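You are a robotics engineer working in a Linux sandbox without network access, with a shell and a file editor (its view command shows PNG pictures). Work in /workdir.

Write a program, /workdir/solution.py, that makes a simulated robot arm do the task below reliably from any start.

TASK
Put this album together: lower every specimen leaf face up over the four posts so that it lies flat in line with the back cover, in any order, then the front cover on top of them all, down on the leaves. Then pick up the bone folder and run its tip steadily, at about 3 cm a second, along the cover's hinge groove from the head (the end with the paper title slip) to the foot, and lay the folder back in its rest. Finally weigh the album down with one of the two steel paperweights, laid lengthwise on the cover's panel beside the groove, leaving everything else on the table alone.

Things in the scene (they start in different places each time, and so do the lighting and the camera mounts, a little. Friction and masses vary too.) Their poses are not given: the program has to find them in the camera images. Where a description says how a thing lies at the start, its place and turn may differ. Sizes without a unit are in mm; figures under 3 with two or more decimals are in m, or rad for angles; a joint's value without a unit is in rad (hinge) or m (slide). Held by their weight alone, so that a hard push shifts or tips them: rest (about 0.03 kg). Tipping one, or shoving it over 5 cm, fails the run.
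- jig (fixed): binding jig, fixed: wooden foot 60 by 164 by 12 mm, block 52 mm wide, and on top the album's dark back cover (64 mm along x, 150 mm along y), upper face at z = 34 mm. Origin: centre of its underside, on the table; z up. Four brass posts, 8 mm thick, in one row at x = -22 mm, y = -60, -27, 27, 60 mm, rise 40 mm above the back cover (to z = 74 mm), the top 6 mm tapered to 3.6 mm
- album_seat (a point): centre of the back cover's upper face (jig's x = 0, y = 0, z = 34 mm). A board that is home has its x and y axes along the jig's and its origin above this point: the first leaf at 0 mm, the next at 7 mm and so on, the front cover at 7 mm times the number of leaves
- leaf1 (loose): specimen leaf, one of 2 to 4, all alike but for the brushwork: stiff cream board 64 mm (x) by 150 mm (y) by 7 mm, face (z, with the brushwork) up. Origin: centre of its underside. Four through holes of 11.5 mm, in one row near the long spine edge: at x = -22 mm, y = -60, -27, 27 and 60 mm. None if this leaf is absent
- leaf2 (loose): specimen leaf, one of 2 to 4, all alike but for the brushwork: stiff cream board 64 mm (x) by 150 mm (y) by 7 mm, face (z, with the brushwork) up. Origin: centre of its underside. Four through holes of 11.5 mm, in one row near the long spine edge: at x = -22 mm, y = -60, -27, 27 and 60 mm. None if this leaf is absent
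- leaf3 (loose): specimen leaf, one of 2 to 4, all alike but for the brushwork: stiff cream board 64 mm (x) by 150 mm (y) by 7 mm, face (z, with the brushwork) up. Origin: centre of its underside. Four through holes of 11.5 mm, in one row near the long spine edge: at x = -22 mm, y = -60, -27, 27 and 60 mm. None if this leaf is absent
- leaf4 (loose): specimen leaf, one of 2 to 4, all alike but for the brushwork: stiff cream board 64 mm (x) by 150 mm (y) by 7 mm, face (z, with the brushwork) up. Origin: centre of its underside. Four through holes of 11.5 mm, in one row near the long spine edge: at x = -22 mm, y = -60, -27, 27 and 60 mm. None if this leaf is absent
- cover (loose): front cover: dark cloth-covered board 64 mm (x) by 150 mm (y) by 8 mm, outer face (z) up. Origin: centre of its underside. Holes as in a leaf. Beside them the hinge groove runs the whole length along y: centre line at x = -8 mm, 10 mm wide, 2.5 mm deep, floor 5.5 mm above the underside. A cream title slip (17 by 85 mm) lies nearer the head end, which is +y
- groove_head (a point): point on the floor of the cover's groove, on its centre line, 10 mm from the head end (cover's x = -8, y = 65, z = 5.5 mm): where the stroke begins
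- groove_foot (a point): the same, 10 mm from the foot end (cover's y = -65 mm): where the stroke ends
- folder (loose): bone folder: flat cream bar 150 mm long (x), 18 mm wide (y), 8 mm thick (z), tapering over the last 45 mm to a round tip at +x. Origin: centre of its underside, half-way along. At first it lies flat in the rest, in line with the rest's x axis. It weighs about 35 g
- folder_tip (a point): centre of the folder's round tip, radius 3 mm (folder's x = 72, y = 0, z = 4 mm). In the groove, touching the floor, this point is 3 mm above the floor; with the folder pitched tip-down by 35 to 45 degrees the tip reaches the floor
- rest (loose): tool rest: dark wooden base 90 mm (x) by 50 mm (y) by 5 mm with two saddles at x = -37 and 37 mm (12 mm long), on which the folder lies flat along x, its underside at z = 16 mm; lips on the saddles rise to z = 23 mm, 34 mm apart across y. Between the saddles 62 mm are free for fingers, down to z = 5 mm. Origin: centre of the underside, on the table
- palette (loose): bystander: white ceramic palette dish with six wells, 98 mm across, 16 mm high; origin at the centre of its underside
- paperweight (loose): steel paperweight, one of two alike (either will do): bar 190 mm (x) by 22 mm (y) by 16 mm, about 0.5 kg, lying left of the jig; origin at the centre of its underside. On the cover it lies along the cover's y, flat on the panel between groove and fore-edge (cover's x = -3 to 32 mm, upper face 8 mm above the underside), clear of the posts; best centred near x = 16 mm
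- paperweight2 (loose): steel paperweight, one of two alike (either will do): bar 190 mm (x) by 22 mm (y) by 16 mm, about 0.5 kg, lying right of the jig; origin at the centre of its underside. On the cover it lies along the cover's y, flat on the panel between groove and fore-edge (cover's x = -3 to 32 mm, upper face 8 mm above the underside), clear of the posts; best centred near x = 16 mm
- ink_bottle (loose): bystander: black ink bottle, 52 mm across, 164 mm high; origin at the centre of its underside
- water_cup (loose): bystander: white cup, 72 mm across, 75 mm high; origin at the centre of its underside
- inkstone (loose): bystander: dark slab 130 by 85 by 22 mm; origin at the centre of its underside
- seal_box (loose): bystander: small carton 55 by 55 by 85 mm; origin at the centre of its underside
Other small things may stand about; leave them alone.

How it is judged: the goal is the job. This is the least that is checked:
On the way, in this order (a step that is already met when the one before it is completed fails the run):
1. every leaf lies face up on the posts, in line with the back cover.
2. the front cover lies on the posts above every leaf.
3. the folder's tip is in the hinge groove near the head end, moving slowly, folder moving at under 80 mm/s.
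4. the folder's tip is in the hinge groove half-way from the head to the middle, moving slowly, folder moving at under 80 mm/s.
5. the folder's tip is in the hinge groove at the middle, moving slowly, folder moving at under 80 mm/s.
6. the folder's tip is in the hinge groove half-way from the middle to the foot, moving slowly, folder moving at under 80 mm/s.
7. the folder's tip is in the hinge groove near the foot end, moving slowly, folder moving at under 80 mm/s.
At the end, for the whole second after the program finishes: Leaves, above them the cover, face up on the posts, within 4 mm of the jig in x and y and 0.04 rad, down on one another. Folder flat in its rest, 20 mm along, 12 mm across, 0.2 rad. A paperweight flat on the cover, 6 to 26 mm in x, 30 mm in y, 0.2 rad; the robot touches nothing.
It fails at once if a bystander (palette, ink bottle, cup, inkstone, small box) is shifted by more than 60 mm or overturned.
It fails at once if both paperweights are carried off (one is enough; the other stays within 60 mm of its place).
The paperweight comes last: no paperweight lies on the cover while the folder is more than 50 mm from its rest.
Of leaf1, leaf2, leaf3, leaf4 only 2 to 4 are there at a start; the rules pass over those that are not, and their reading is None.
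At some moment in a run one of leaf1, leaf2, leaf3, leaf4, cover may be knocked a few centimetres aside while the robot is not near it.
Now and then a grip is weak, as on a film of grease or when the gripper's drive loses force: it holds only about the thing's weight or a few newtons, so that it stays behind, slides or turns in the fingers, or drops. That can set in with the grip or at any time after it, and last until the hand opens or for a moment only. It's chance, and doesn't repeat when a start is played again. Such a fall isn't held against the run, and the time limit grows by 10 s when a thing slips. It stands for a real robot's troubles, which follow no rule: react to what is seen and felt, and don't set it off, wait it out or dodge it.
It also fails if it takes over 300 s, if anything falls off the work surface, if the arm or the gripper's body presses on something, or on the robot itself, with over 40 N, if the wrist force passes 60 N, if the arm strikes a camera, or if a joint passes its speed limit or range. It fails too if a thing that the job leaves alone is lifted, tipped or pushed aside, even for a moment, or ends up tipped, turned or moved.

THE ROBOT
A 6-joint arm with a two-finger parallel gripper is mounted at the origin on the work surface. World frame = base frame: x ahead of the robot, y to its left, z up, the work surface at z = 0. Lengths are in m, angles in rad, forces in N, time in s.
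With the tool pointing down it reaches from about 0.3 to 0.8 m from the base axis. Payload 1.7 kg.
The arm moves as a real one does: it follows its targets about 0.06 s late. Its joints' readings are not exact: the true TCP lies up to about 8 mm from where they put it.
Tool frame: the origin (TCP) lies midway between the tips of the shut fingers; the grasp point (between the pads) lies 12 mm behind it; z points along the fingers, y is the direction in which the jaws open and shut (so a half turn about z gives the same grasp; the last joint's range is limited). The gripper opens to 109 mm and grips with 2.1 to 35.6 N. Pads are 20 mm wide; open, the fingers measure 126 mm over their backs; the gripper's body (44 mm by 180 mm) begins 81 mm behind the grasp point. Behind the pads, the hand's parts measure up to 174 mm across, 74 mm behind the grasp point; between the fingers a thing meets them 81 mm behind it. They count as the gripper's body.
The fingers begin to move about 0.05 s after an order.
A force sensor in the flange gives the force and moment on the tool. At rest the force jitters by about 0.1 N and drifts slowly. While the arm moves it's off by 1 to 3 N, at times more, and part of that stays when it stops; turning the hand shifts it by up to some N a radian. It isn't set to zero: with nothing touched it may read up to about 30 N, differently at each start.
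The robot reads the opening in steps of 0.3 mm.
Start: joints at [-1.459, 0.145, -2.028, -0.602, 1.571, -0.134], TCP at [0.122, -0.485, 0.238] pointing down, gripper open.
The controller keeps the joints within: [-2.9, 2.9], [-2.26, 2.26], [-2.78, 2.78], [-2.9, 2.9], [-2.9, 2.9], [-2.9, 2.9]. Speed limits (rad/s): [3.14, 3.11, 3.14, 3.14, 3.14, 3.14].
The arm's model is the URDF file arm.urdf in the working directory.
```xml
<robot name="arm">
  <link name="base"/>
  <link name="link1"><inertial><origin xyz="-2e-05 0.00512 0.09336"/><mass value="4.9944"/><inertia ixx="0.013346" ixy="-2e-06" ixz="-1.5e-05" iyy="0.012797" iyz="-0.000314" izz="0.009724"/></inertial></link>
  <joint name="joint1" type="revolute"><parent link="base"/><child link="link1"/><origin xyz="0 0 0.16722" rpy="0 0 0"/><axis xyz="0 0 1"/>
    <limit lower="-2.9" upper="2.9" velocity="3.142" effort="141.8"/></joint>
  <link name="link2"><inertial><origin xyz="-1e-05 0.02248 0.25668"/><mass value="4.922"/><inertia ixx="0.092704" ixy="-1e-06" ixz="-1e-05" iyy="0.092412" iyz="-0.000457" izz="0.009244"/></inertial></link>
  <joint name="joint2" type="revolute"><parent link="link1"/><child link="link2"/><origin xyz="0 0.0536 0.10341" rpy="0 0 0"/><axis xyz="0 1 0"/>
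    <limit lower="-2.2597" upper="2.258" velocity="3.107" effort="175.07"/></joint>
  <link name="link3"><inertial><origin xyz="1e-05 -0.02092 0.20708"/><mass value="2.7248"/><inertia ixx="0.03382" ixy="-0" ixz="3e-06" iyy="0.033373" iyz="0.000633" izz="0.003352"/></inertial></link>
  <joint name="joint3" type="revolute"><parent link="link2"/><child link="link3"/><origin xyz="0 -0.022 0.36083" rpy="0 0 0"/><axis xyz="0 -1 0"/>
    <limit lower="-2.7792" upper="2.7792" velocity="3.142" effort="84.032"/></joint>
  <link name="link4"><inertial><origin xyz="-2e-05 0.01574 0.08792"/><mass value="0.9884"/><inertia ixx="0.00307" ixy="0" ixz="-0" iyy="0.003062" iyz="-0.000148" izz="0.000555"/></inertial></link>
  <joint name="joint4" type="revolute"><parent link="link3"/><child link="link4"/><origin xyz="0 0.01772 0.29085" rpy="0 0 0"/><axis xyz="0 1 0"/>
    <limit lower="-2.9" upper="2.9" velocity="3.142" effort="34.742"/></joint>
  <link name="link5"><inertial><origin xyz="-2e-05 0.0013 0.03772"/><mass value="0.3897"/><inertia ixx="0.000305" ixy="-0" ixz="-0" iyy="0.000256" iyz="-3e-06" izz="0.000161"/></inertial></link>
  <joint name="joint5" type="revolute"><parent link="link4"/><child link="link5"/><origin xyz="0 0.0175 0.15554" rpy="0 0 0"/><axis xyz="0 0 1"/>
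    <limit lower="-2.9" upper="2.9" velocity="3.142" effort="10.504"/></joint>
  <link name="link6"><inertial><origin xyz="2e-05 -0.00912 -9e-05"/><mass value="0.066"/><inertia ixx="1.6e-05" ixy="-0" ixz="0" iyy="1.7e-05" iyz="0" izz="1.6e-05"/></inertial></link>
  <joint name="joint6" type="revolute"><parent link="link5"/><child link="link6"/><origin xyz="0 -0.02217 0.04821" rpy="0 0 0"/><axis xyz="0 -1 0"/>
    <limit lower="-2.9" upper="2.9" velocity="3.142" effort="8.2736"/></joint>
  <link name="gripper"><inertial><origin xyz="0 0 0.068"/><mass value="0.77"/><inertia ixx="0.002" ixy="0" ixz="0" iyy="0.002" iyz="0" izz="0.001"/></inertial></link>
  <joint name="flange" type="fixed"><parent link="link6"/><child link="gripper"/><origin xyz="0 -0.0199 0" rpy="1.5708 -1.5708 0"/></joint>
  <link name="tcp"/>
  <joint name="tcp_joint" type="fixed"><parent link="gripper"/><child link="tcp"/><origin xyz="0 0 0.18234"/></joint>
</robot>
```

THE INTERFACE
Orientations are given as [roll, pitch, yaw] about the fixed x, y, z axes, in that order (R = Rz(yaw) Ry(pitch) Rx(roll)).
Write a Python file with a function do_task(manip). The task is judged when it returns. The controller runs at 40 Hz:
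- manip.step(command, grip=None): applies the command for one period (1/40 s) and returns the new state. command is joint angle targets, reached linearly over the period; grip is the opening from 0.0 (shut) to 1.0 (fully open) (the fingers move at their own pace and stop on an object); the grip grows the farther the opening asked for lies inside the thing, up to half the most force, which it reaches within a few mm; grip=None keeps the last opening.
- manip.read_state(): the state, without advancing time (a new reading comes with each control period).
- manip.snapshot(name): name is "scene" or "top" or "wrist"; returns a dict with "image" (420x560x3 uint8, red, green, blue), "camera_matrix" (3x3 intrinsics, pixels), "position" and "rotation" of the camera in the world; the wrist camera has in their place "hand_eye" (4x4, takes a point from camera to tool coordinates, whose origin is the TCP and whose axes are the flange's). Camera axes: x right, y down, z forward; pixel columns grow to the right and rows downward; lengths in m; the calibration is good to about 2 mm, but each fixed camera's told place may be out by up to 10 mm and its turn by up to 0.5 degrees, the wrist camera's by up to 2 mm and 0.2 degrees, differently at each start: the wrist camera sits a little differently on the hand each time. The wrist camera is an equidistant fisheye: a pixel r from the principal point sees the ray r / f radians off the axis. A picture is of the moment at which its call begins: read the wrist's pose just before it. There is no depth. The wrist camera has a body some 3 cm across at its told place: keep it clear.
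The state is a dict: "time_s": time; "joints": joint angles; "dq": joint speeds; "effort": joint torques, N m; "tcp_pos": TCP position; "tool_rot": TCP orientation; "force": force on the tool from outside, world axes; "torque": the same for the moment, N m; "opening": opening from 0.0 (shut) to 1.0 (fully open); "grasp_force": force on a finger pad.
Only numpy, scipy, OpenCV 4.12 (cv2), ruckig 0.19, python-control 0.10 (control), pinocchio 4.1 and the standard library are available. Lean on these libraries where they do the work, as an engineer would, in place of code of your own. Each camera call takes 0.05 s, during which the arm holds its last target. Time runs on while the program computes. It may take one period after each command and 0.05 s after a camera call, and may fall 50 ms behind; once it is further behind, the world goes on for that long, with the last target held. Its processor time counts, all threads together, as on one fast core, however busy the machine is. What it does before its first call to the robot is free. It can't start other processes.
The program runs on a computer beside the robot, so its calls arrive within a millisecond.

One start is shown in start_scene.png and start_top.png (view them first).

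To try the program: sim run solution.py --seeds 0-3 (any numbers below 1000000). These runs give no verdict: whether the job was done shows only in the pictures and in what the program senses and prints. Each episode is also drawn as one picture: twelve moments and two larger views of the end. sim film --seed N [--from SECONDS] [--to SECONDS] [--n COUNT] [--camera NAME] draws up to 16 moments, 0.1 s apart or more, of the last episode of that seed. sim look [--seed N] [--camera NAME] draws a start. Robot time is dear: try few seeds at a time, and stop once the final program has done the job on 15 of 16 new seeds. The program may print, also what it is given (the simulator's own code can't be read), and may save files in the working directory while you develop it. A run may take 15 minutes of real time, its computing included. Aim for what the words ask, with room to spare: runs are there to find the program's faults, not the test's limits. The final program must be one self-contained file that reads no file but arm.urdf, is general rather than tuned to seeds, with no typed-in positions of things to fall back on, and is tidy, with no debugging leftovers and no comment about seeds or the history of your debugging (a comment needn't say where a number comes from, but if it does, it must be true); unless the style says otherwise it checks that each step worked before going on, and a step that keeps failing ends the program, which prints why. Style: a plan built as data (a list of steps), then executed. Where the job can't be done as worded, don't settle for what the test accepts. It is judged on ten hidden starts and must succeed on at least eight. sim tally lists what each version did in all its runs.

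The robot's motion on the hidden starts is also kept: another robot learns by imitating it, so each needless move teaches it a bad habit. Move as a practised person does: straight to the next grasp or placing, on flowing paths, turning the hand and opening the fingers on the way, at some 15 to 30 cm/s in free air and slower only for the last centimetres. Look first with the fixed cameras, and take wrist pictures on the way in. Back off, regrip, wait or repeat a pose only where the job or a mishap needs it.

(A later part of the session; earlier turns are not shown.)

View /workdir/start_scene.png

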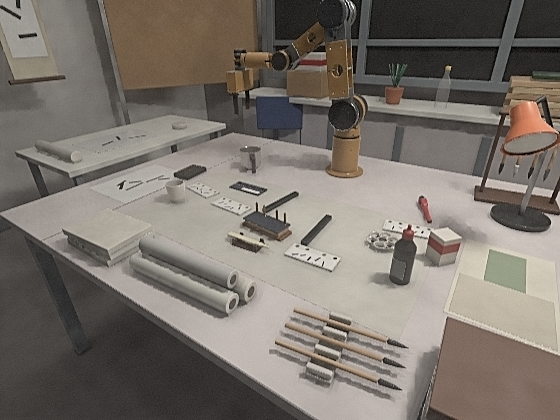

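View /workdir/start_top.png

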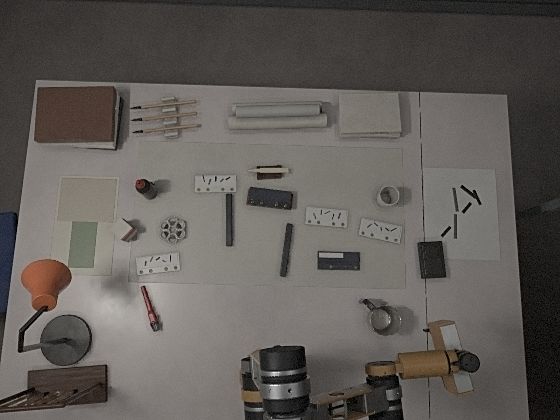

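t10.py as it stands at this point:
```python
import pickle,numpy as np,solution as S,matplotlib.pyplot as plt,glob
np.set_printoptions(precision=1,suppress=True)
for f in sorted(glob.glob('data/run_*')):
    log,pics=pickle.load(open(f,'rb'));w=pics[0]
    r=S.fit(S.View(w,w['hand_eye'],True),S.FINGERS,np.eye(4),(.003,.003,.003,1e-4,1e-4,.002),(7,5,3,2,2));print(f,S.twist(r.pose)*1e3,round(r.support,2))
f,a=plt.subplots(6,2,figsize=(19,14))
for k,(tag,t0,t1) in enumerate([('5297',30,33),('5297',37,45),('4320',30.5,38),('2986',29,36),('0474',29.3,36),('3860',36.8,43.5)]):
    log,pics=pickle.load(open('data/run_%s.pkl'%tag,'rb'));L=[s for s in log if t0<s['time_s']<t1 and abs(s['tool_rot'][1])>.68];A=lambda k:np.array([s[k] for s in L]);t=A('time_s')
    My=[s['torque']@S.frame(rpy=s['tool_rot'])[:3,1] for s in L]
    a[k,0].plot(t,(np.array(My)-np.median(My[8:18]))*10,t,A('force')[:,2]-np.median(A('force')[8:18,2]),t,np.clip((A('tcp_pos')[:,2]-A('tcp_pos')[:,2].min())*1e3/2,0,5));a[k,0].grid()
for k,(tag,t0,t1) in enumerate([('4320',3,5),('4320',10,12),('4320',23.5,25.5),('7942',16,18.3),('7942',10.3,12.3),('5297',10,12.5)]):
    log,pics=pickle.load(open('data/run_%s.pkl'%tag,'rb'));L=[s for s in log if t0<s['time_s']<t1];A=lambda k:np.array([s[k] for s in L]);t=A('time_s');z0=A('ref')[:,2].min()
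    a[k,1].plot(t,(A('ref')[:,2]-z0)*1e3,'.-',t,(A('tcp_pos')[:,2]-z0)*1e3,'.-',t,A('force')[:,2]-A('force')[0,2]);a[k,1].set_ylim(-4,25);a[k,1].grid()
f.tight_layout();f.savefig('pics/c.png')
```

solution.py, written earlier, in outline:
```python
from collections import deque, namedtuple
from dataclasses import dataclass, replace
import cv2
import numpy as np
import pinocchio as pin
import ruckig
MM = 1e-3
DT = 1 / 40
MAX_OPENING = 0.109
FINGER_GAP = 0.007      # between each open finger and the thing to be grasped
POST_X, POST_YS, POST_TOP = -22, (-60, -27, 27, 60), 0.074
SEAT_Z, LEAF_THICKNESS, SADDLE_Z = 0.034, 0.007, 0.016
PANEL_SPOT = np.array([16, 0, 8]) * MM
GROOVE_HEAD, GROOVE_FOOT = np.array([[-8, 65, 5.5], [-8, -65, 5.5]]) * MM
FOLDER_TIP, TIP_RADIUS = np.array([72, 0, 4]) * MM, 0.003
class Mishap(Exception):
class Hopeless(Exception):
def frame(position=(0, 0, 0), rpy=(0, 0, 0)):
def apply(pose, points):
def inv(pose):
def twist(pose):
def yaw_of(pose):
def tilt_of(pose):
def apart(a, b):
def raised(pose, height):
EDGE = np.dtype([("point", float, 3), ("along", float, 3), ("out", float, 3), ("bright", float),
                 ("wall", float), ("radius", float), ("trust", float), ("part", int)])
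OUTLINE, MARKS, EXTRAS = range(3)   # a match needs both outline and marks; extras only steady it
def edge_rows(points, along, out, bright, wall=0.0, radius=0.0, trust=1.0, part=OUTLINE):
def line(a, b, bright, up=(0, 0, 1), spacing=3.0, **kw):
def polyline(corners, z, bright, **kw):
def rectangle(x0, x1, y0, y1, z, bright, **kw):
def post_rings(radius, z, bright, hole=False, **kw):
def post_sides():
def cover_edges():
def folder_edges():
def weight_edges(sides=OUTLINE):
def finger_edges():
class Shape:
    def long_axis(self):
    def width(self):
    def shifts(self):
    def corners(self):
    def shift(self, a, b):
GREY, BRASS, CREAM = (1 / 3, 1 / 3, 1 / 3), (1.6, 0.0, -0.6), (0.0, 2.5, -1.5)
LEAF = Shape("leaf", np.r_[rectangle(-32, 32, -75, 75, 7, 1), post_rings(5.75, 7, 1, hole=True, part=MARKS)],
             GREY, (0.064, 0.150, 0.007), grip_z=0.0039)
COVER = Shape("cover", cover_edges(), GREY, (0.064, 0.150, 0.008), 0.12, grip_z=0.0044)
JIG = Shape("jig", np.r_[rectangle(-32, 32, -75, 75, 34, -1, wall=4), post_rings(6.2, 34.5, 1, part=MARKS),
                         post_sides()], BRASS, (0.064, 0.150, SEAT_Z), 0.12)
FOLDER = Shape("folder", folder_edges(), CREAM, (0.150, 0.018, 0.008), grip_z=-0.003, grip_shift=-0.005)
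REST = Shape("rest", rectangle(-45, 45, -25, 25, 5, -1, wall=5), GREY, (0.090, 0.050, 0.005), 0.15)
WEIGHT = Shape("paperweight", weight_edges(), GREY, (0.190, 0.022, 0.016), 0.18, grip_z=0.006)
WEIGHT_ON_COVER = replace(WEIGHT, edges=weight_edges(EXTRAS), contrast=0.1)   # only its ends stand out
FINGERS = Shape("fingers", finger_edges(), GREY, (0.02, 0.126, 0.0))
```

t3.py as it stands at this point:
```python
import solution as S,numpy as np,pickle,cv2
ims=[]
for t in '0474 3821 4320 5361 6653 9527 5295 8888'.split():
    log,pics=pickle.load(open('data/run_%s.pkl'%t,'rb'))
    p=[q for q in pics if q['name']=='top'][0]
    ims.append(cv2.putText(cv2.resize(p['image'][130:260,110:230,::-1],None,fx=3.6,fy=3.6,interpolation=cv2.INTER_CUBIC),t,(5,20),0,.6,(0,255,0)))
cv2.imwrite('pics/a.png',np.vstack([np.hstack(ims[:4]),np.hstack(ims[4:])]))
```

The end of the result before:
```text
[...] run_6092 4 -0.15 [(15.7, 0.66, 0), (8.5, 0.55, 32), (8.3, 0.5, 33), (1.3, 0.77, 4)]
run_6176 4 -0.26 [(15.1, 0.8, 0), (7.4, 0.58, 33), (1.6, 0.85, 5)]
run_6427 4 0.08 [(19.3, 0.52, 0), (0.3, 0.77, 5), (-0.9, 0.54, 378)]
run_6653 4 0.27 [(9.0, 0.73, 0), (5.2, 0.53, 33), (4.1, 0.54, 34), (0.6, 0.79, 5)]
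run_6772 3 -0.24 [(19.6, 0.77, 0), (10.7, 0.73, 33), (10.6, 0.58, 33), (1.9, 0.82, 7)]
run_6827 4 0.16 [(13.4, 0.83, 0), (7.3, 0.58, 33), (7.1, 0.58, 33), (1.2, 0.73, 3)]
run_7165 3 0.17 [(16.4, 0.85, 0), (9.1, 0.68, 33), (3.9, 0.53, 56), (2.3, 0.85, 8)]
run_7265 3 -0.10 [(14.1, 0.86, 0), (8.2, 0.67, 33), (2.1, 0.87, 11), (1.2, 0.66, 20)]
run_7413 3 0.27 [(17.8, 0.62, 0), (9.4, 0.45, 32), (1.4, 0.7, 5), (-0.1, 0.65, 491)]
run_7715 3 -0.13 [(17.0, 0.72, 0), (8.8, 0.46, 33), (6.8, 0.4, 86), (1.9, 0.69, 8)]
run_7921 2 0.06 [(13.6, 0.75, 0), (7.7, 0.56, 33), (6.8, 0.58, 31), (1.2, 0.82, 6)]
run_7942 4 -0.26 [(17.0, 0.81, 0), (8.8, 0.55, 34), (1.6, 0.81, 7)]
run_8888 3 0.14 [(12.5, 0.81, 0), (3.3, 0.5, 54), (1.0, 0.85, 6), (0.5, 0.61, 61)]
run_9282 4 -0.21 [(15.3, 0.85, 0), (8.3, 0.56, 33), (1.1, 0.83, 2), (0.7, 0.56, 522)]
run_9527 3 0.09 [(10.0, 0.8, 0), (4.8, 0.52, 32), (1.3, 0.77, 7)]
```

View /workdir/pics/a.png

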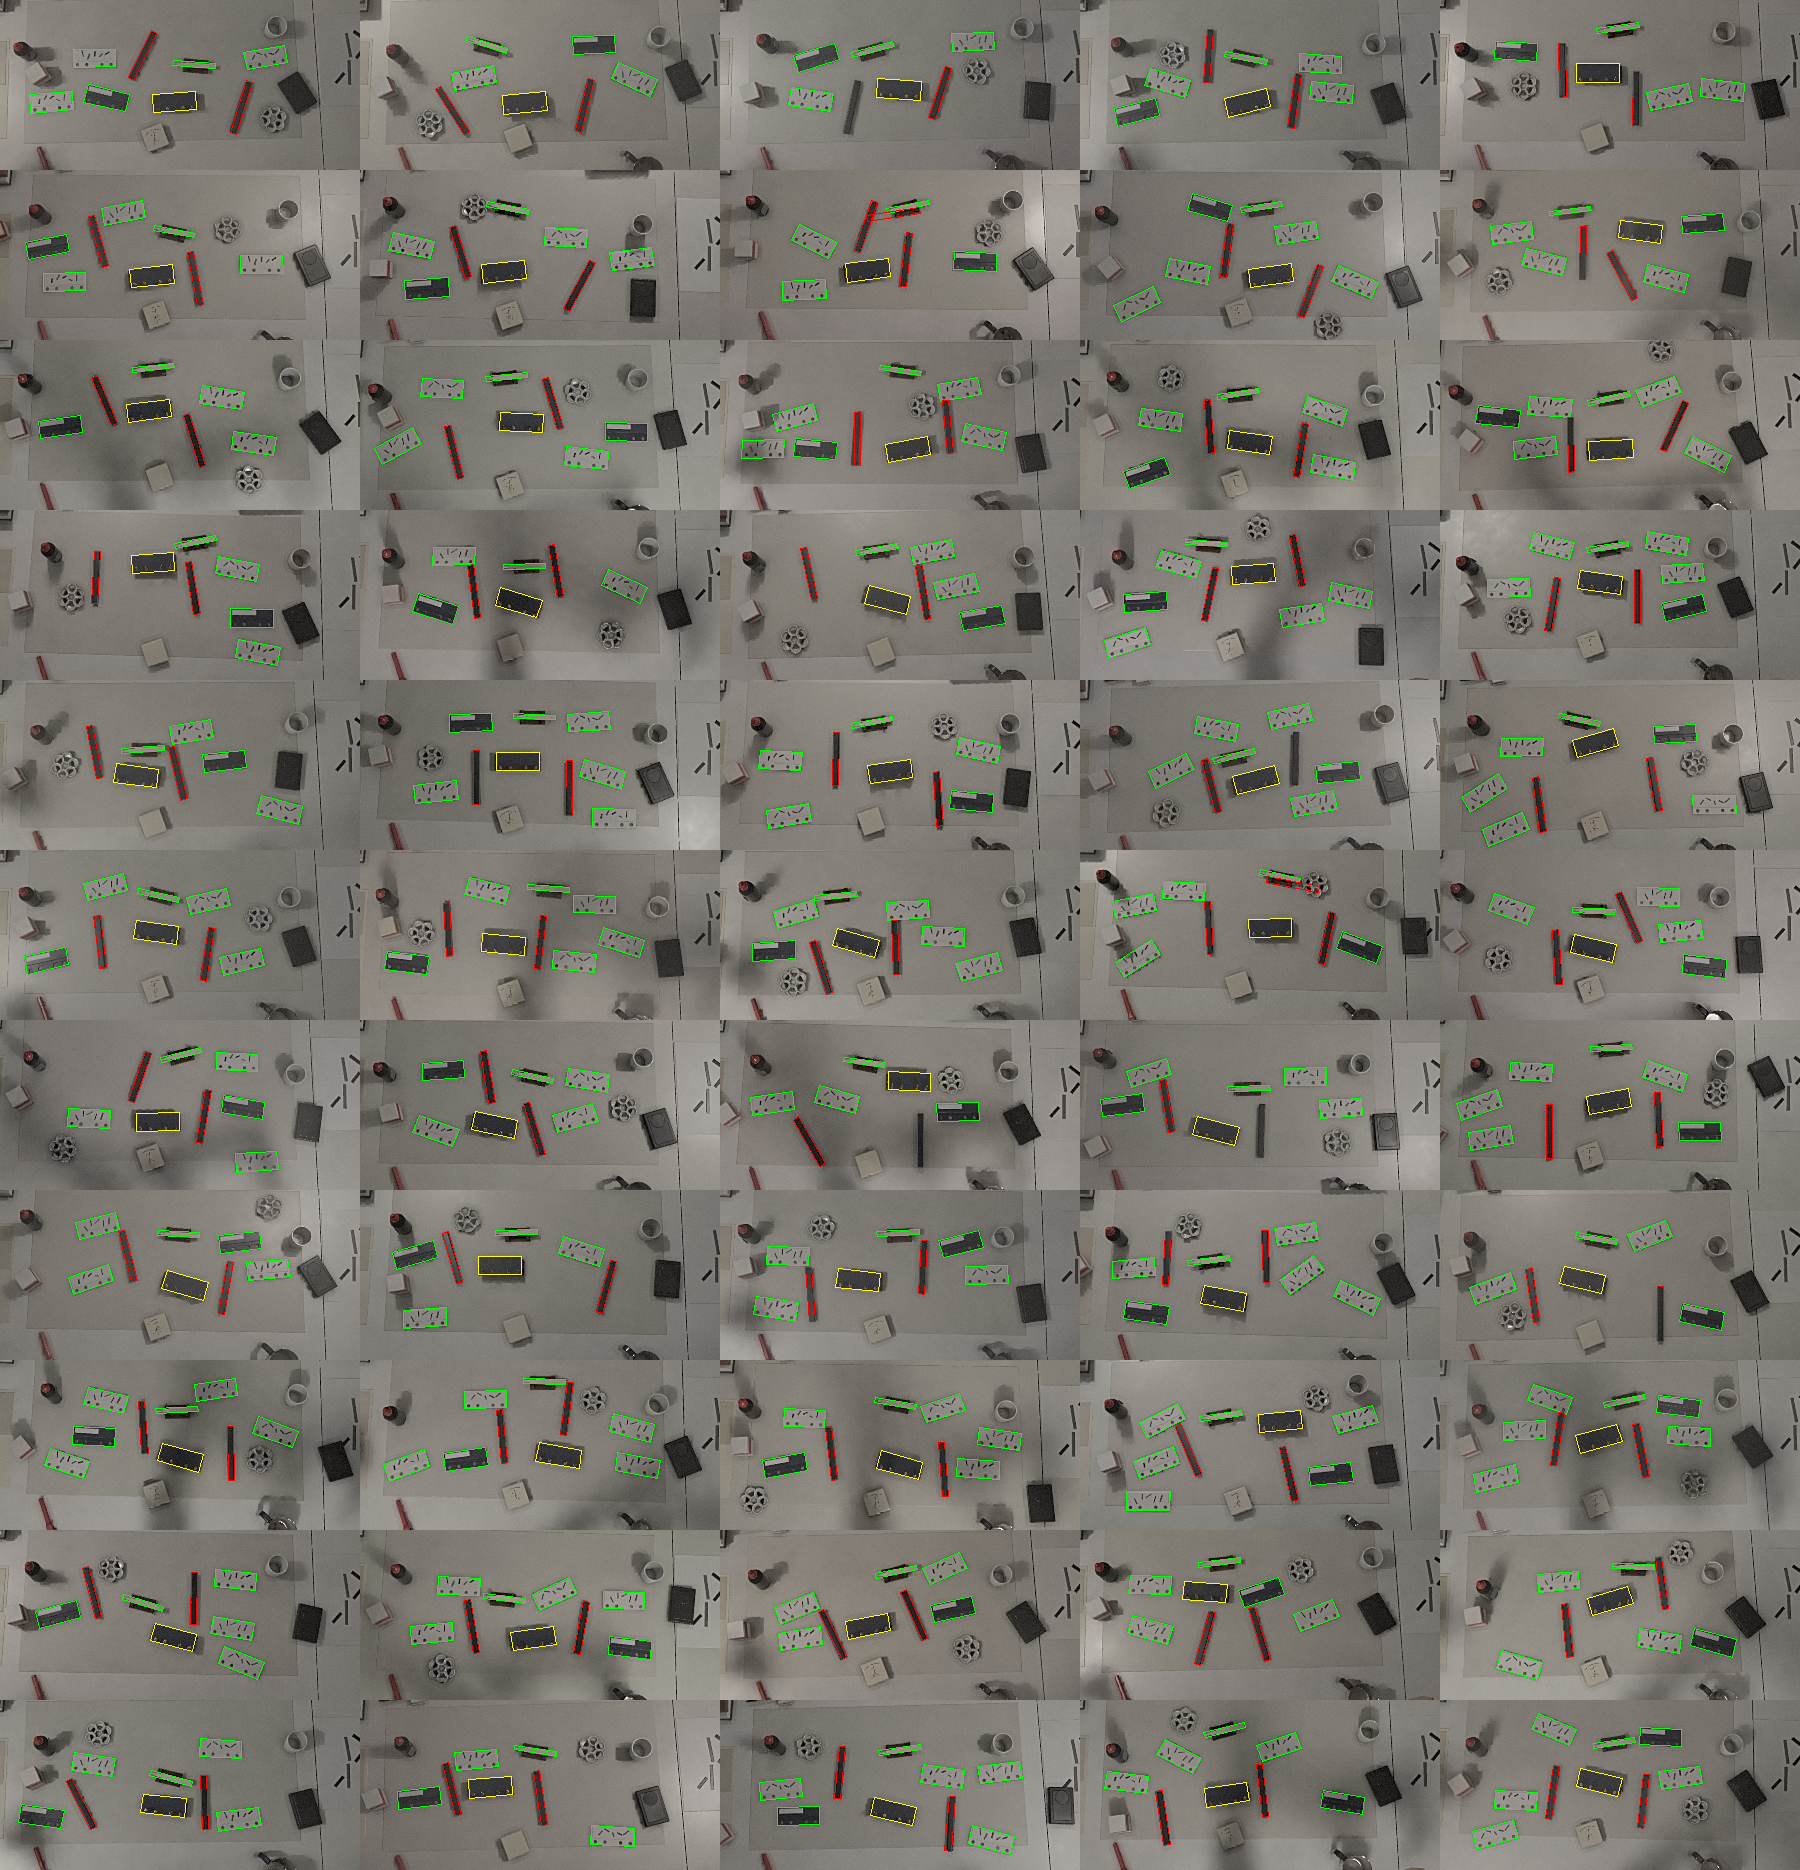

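```bash
cd /workdir && cat > t10.py <<'E'
import solution as S,numpy as np,glob,pickle,cv2
from solution import *
ims=[]
for t,z in [(t,.085) for t in 'top_0016 top_1641 top_4563 top_6516 top_5881 top_9691 run_2415 run_5297 run_5319 run_5361 run_6092 run_6427 run_7165 run_9282 run_5295'.split()]+[('top_2986',-.075),('run_4320',-.075),('run_3860',-.075)]:
    log,pics=pickle.load(open('data/%s.pkl'%t,'rb'))
    p=[q for q in pics if q['name']=='top'][0];v=S.View(p,S.frame(p['position'],p['rotation']),False)
    b=Binder.__new__(Binder);b.top_view=lambda:v;b.find_things()
    y0=.56 if z>0 else -.26
    Y,X=np.meshgrid(y0-np.arange(300)*MM,.7-np.arange(440)*MM)
    im=cv2.convertScaleAbs(cv2.remap(v.image,v.project(np.dstack([X,Y,0*X+abs(z)])).astype('f'),None,cv2.INTER_CUBIC)[...,::-1],alpha=1.5)
    for x in (*b.leaves,b.cover):
        for pts,c in((x.shape.corners(),(0,255,0)),(np.array([[-54,-10,0],[54,-10,0],[54,10,0],[-54,10,0]])*MM,(255,0,0))):
            P=apply(x.pose,pts);cv2.polylines(im,[(np.c_[y0-P[:,1],.7-P[:,0]]*1e3).round().astype('i')],True,c)
    ims.append(cv2.putText(im,t,(5,15),0,.5,(0,0,255)))
cv2.imwrite('pics/a.png',np.vstack([np.hstack(ims[6*k:6*k+6]) for k in range(3)]))
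E
python3 t10.py
```

View /workdir/pics/a.png

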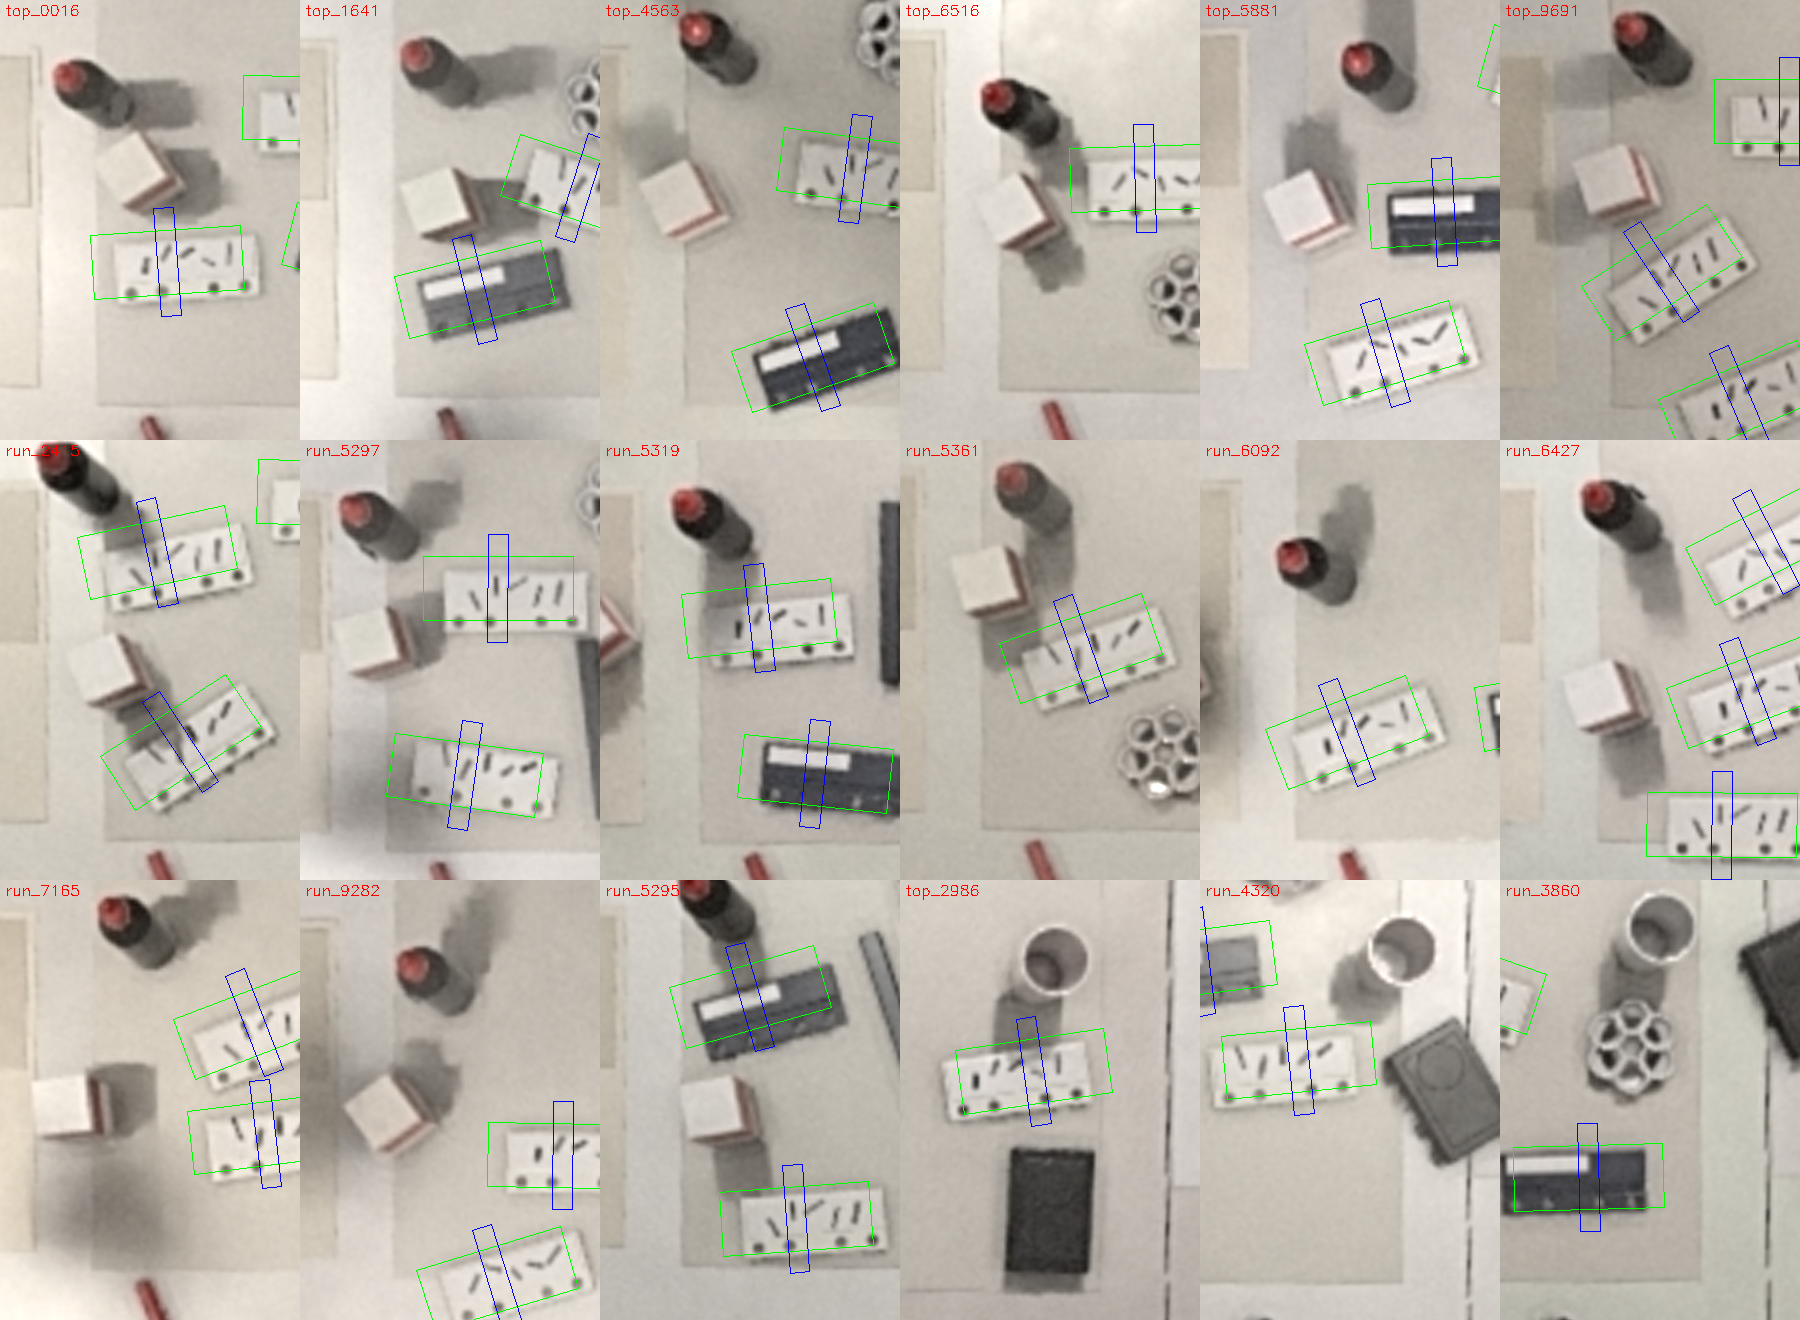

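```bash
cd /workdir && python3 - <<'E'
import glob,cv2,pickle,numpy as np
fs=sorted(glob.glob('pics/film_*_3[012][0-9].png'));print(len(fs))
for t in ('1641','0016','9691'):
    im=pickle.load(open('data/top_%s.pkl'%t,'rb'))[1][1]['image'][...,::-1]
    d=[]
    for f in fs:
        a=cv2.imread(f);a=cv2.resize(a[-450:,-600:],(560,420));d.append(np.abs(a.astype(float)-im).mean())
    print(t,fs[int(np.argmin(d))] if d else None,np.sort(d)[:2])
E
ls -tr data/top_*
```

```text
0
1641 None []
0016 None []
9691 None []
data/top_5166.pkl
data/top_4858.pkl
data/top_9691.pkl
data/top_3468.pkl
data/top_6516.pkl
data/top_0212.pkl
data/top_1641.pkl
data/top_7970.pkl
data/top_9413.pkl
data/top_5881.pkl
data/top_2097.pkl
data/top_3951.pkl
data/top_2438.pkl
data/top_4202.pkl
data/top_0016.pkl
data/top_4939.pkl
data/top_3046.pkl
data/top_9255.pkl
data/top_0507.pkl
data/top_4281.pkl
data/top_4563.pkl
data/top_4907.pkl
data/top_2986.pkl
data/top_6901.pkl
data/top_3011.pkl
```

```bash
cd /workdir && sim run dev.py --seeds 209,305 | grep -v "look2\|inhand\|placed"; sim tally | grep dev.py
```

```text
seed 209: ran (43.39 s, 0.72 s of it while the program computed)
  peaks (forces smoothed over 0.04 s; joint_speed as a share of its limit): {'wrist_N': 8.5, 'joint_speed': 0.63}
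  printed:
      0.1 s  stack leaf 1
       look leaf 1.0 [-2.1 18.3 -4.6  2.2 -0.   9.4] 0.082
       grasp 0.03 [-0.    -0.     0.004] (0.007, 0.022, False)
       hold leaf 0.97
       jig 0.78 [-0.   5.  -0.9 -0.4  0.   8.2]
       seat True [-0.7 -0.2  0.9 -0.5  1.8 -0.1]
      8.1 s  stack leaf 2
       look leaf 0.99 [-0.6  0.  -1.1  1.2 -0.1  2.3] 0.082
             it slipped from the fingers
     11.6 s  stack leaf 2
       stayed 0.96 [ 3.  -0.1  0.1 -1.3  0.7 -6.5]
       look leaf 0.99 [-0.4  0.2 -0.8  0.2 -0.   0.9] 0.041
       hold leaf 1.0
       seat False [-0.2 -0.   0.3 -0.2  0.4  0. ]
     16.7 s  stack the cover
       look cover 0.94 [ 1.9  0.7 -0.6  0.6 -0.1 -0.8] 0.081
       grasp 0.06 [ 0.    -0.     0.004] (0.007, 0.022, False)
       hold cover 1.0
       seat False [-0.1 -0.   0.3 -0.1  0.4 -0. ]
     23.2 s  crease the hinge
       look folder 0.91 [-4.2  1.9 -1.6  0.  -0.  18.3] 0.082
       hold folder 0.4
       slip? 0.72 [  0.7   0.    0.5  -0.  -17.1   0.2]
       cover 0.91 [ 0.  -2.9  0.1  0.5  0.  -1.3]
       groove -0.0001
       sunk 0.0026 -0.23171005849964943 1.7384038063360219
       hold folder 0.4
       slip? 0.48 [  0.8  -0.1   0.5   0.  -61.4  -0.3]
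     32.9 s  put the folder back
       hold folder 0.64
       slip? 0.76 [ -0.    0.    0.2  -0.  -21.2   0.1]
       rest 0.95 [  1.7   3.9  -1.6   0.   -0.  -32.7]
       set down False 0.0
       folder 0.71 [ 0.1 -0.1  0.   0.   0.6 -2.3]
     35.8 s  weigh the album down
       look paperweight 1.0 [-2.4 -2.5 -1.3 -0.   0.  11.6] 0.083
       set down False 0.0005
       weight 0.93 [ 0.5 -0.3  0.   0.   0.  39.6]
    The album is bound.
    tag 5166 end 42.0417
seed 305: ran (52.53 s, 0.81 s of it while the program computed)
  peaks (forces smoothed over 0.04 s; joint_speed as a share of its limit): {'wrist_N': 7.04, 'joint_speed': 0.6}
  printed:
      0.1 s  stack leaf 1
       look leaf 0.8 [-3.8 -8.1 -4.9 -2.3  0.8  7.4] 0.084
       hold leaf 1.0
       jig 0.77 [-2.7 -1.3 -0.1 -0.2 -0.  10.6]
       seat False [-0.7  0.   0.   0.1  1.4 -0.1]
      8.8 s  stack leaf 2
       look leaf 0.88 [-0.9  0.3 -0.7 -1.6  0.3  8.7] 0.081
       hold leaf 0.99
       seat False [-0.2  0.1  0.3  0.2  0.4  0.1]
     15.2 s  stack leaf 3
       look leaf 1.0 [-1.1  0.4 -1.7 -1.3  0.4 10. ] 0.082
       hold leaf 1.0
       seat False [-0.2  0.1  0.2  0.3  0.6  0.1]
     21.5 s  stack leaf 4
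       look leaf 0.99 [-5.2 -5.8  0.1 -1.8  0.6  0.1] 0.081
       hold leaf 1.0
       seat False [-0.2  0.1  0.2  0.3  0.5  0. ]
     27.7 s  stack the cover
       look cover 0.94 [-4.  -3.5 -1.4  0.1 -0.1  5.7] 0.082
       hold cover 1.0
       seat False [ 0.1 -0.   0.7 -0.  -0.5  0. ]
     33.1 s  crease the hinge
       look folder 0.76 [-2.2  3.4 -2.1 -0.   0.   1.8] 0.081
       hold folder 0.38
       slip? 0.69 [  0.6   0.1   0.2  -0.  -30.3   0.6]
       cover 0.94 [ 0.5 -3.9  0.8  0.1  0.1 -1.7]
       groove -0.0012
       sunk 0.0004 -0.1744436976161755 2.5430800518726855
       hold folder 0.38
       slip? 0.58 [-1.8  0.1 -0.4 -0.  41.1  0.6]
     42.4 s  put the folder back
       hold folder 0.58
       slip? 0.65 [-0.4  0.1 -0.7 -0.   9.9 -0.1]
       rest 0.88 [ 4.1  1.7 -2.1 -0.   0.  26.1]
       set down False -0.0001
       folder 0.76 [ 0.2 -0.1  0.  -0.  -3.3 -2.2]
     45.0 s  weigh the album down
       look paperweight 0.87 [-4.4 -4.9 -0.9 -0.   0.  14.8] 0.085
       set down False -0.0002
       weight 1.0 [-0.3 -1.1 -1.7 -0.2 -0.1  1.9]
    The album is bound.
    tag 7970 end 51.1333
seed 209 drawn, picture: /workdir/pics/film_99_209.png
seed 305 drawn, picture: /workdir/pics/film_99_305.png
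2 run
version 3, dev.py: 9 runs, on seeds 0-5; peak wrist force 19 N, highest fall 1 mm, largest shift of a thing to be left alone 0 mm
version 5, dev.py: 15 runs, on seeds 6-8,12-22; peak wrist force 27 N, highest fall 0 mm, largest shift of a thing to be left alone 0 mm
version 9, dev.py: 4 runs, on seeds 104-105,209,305; peak wrist force 8 N, highest fall 0 mm, largest shift of a thing to be left alone 0 mm
```

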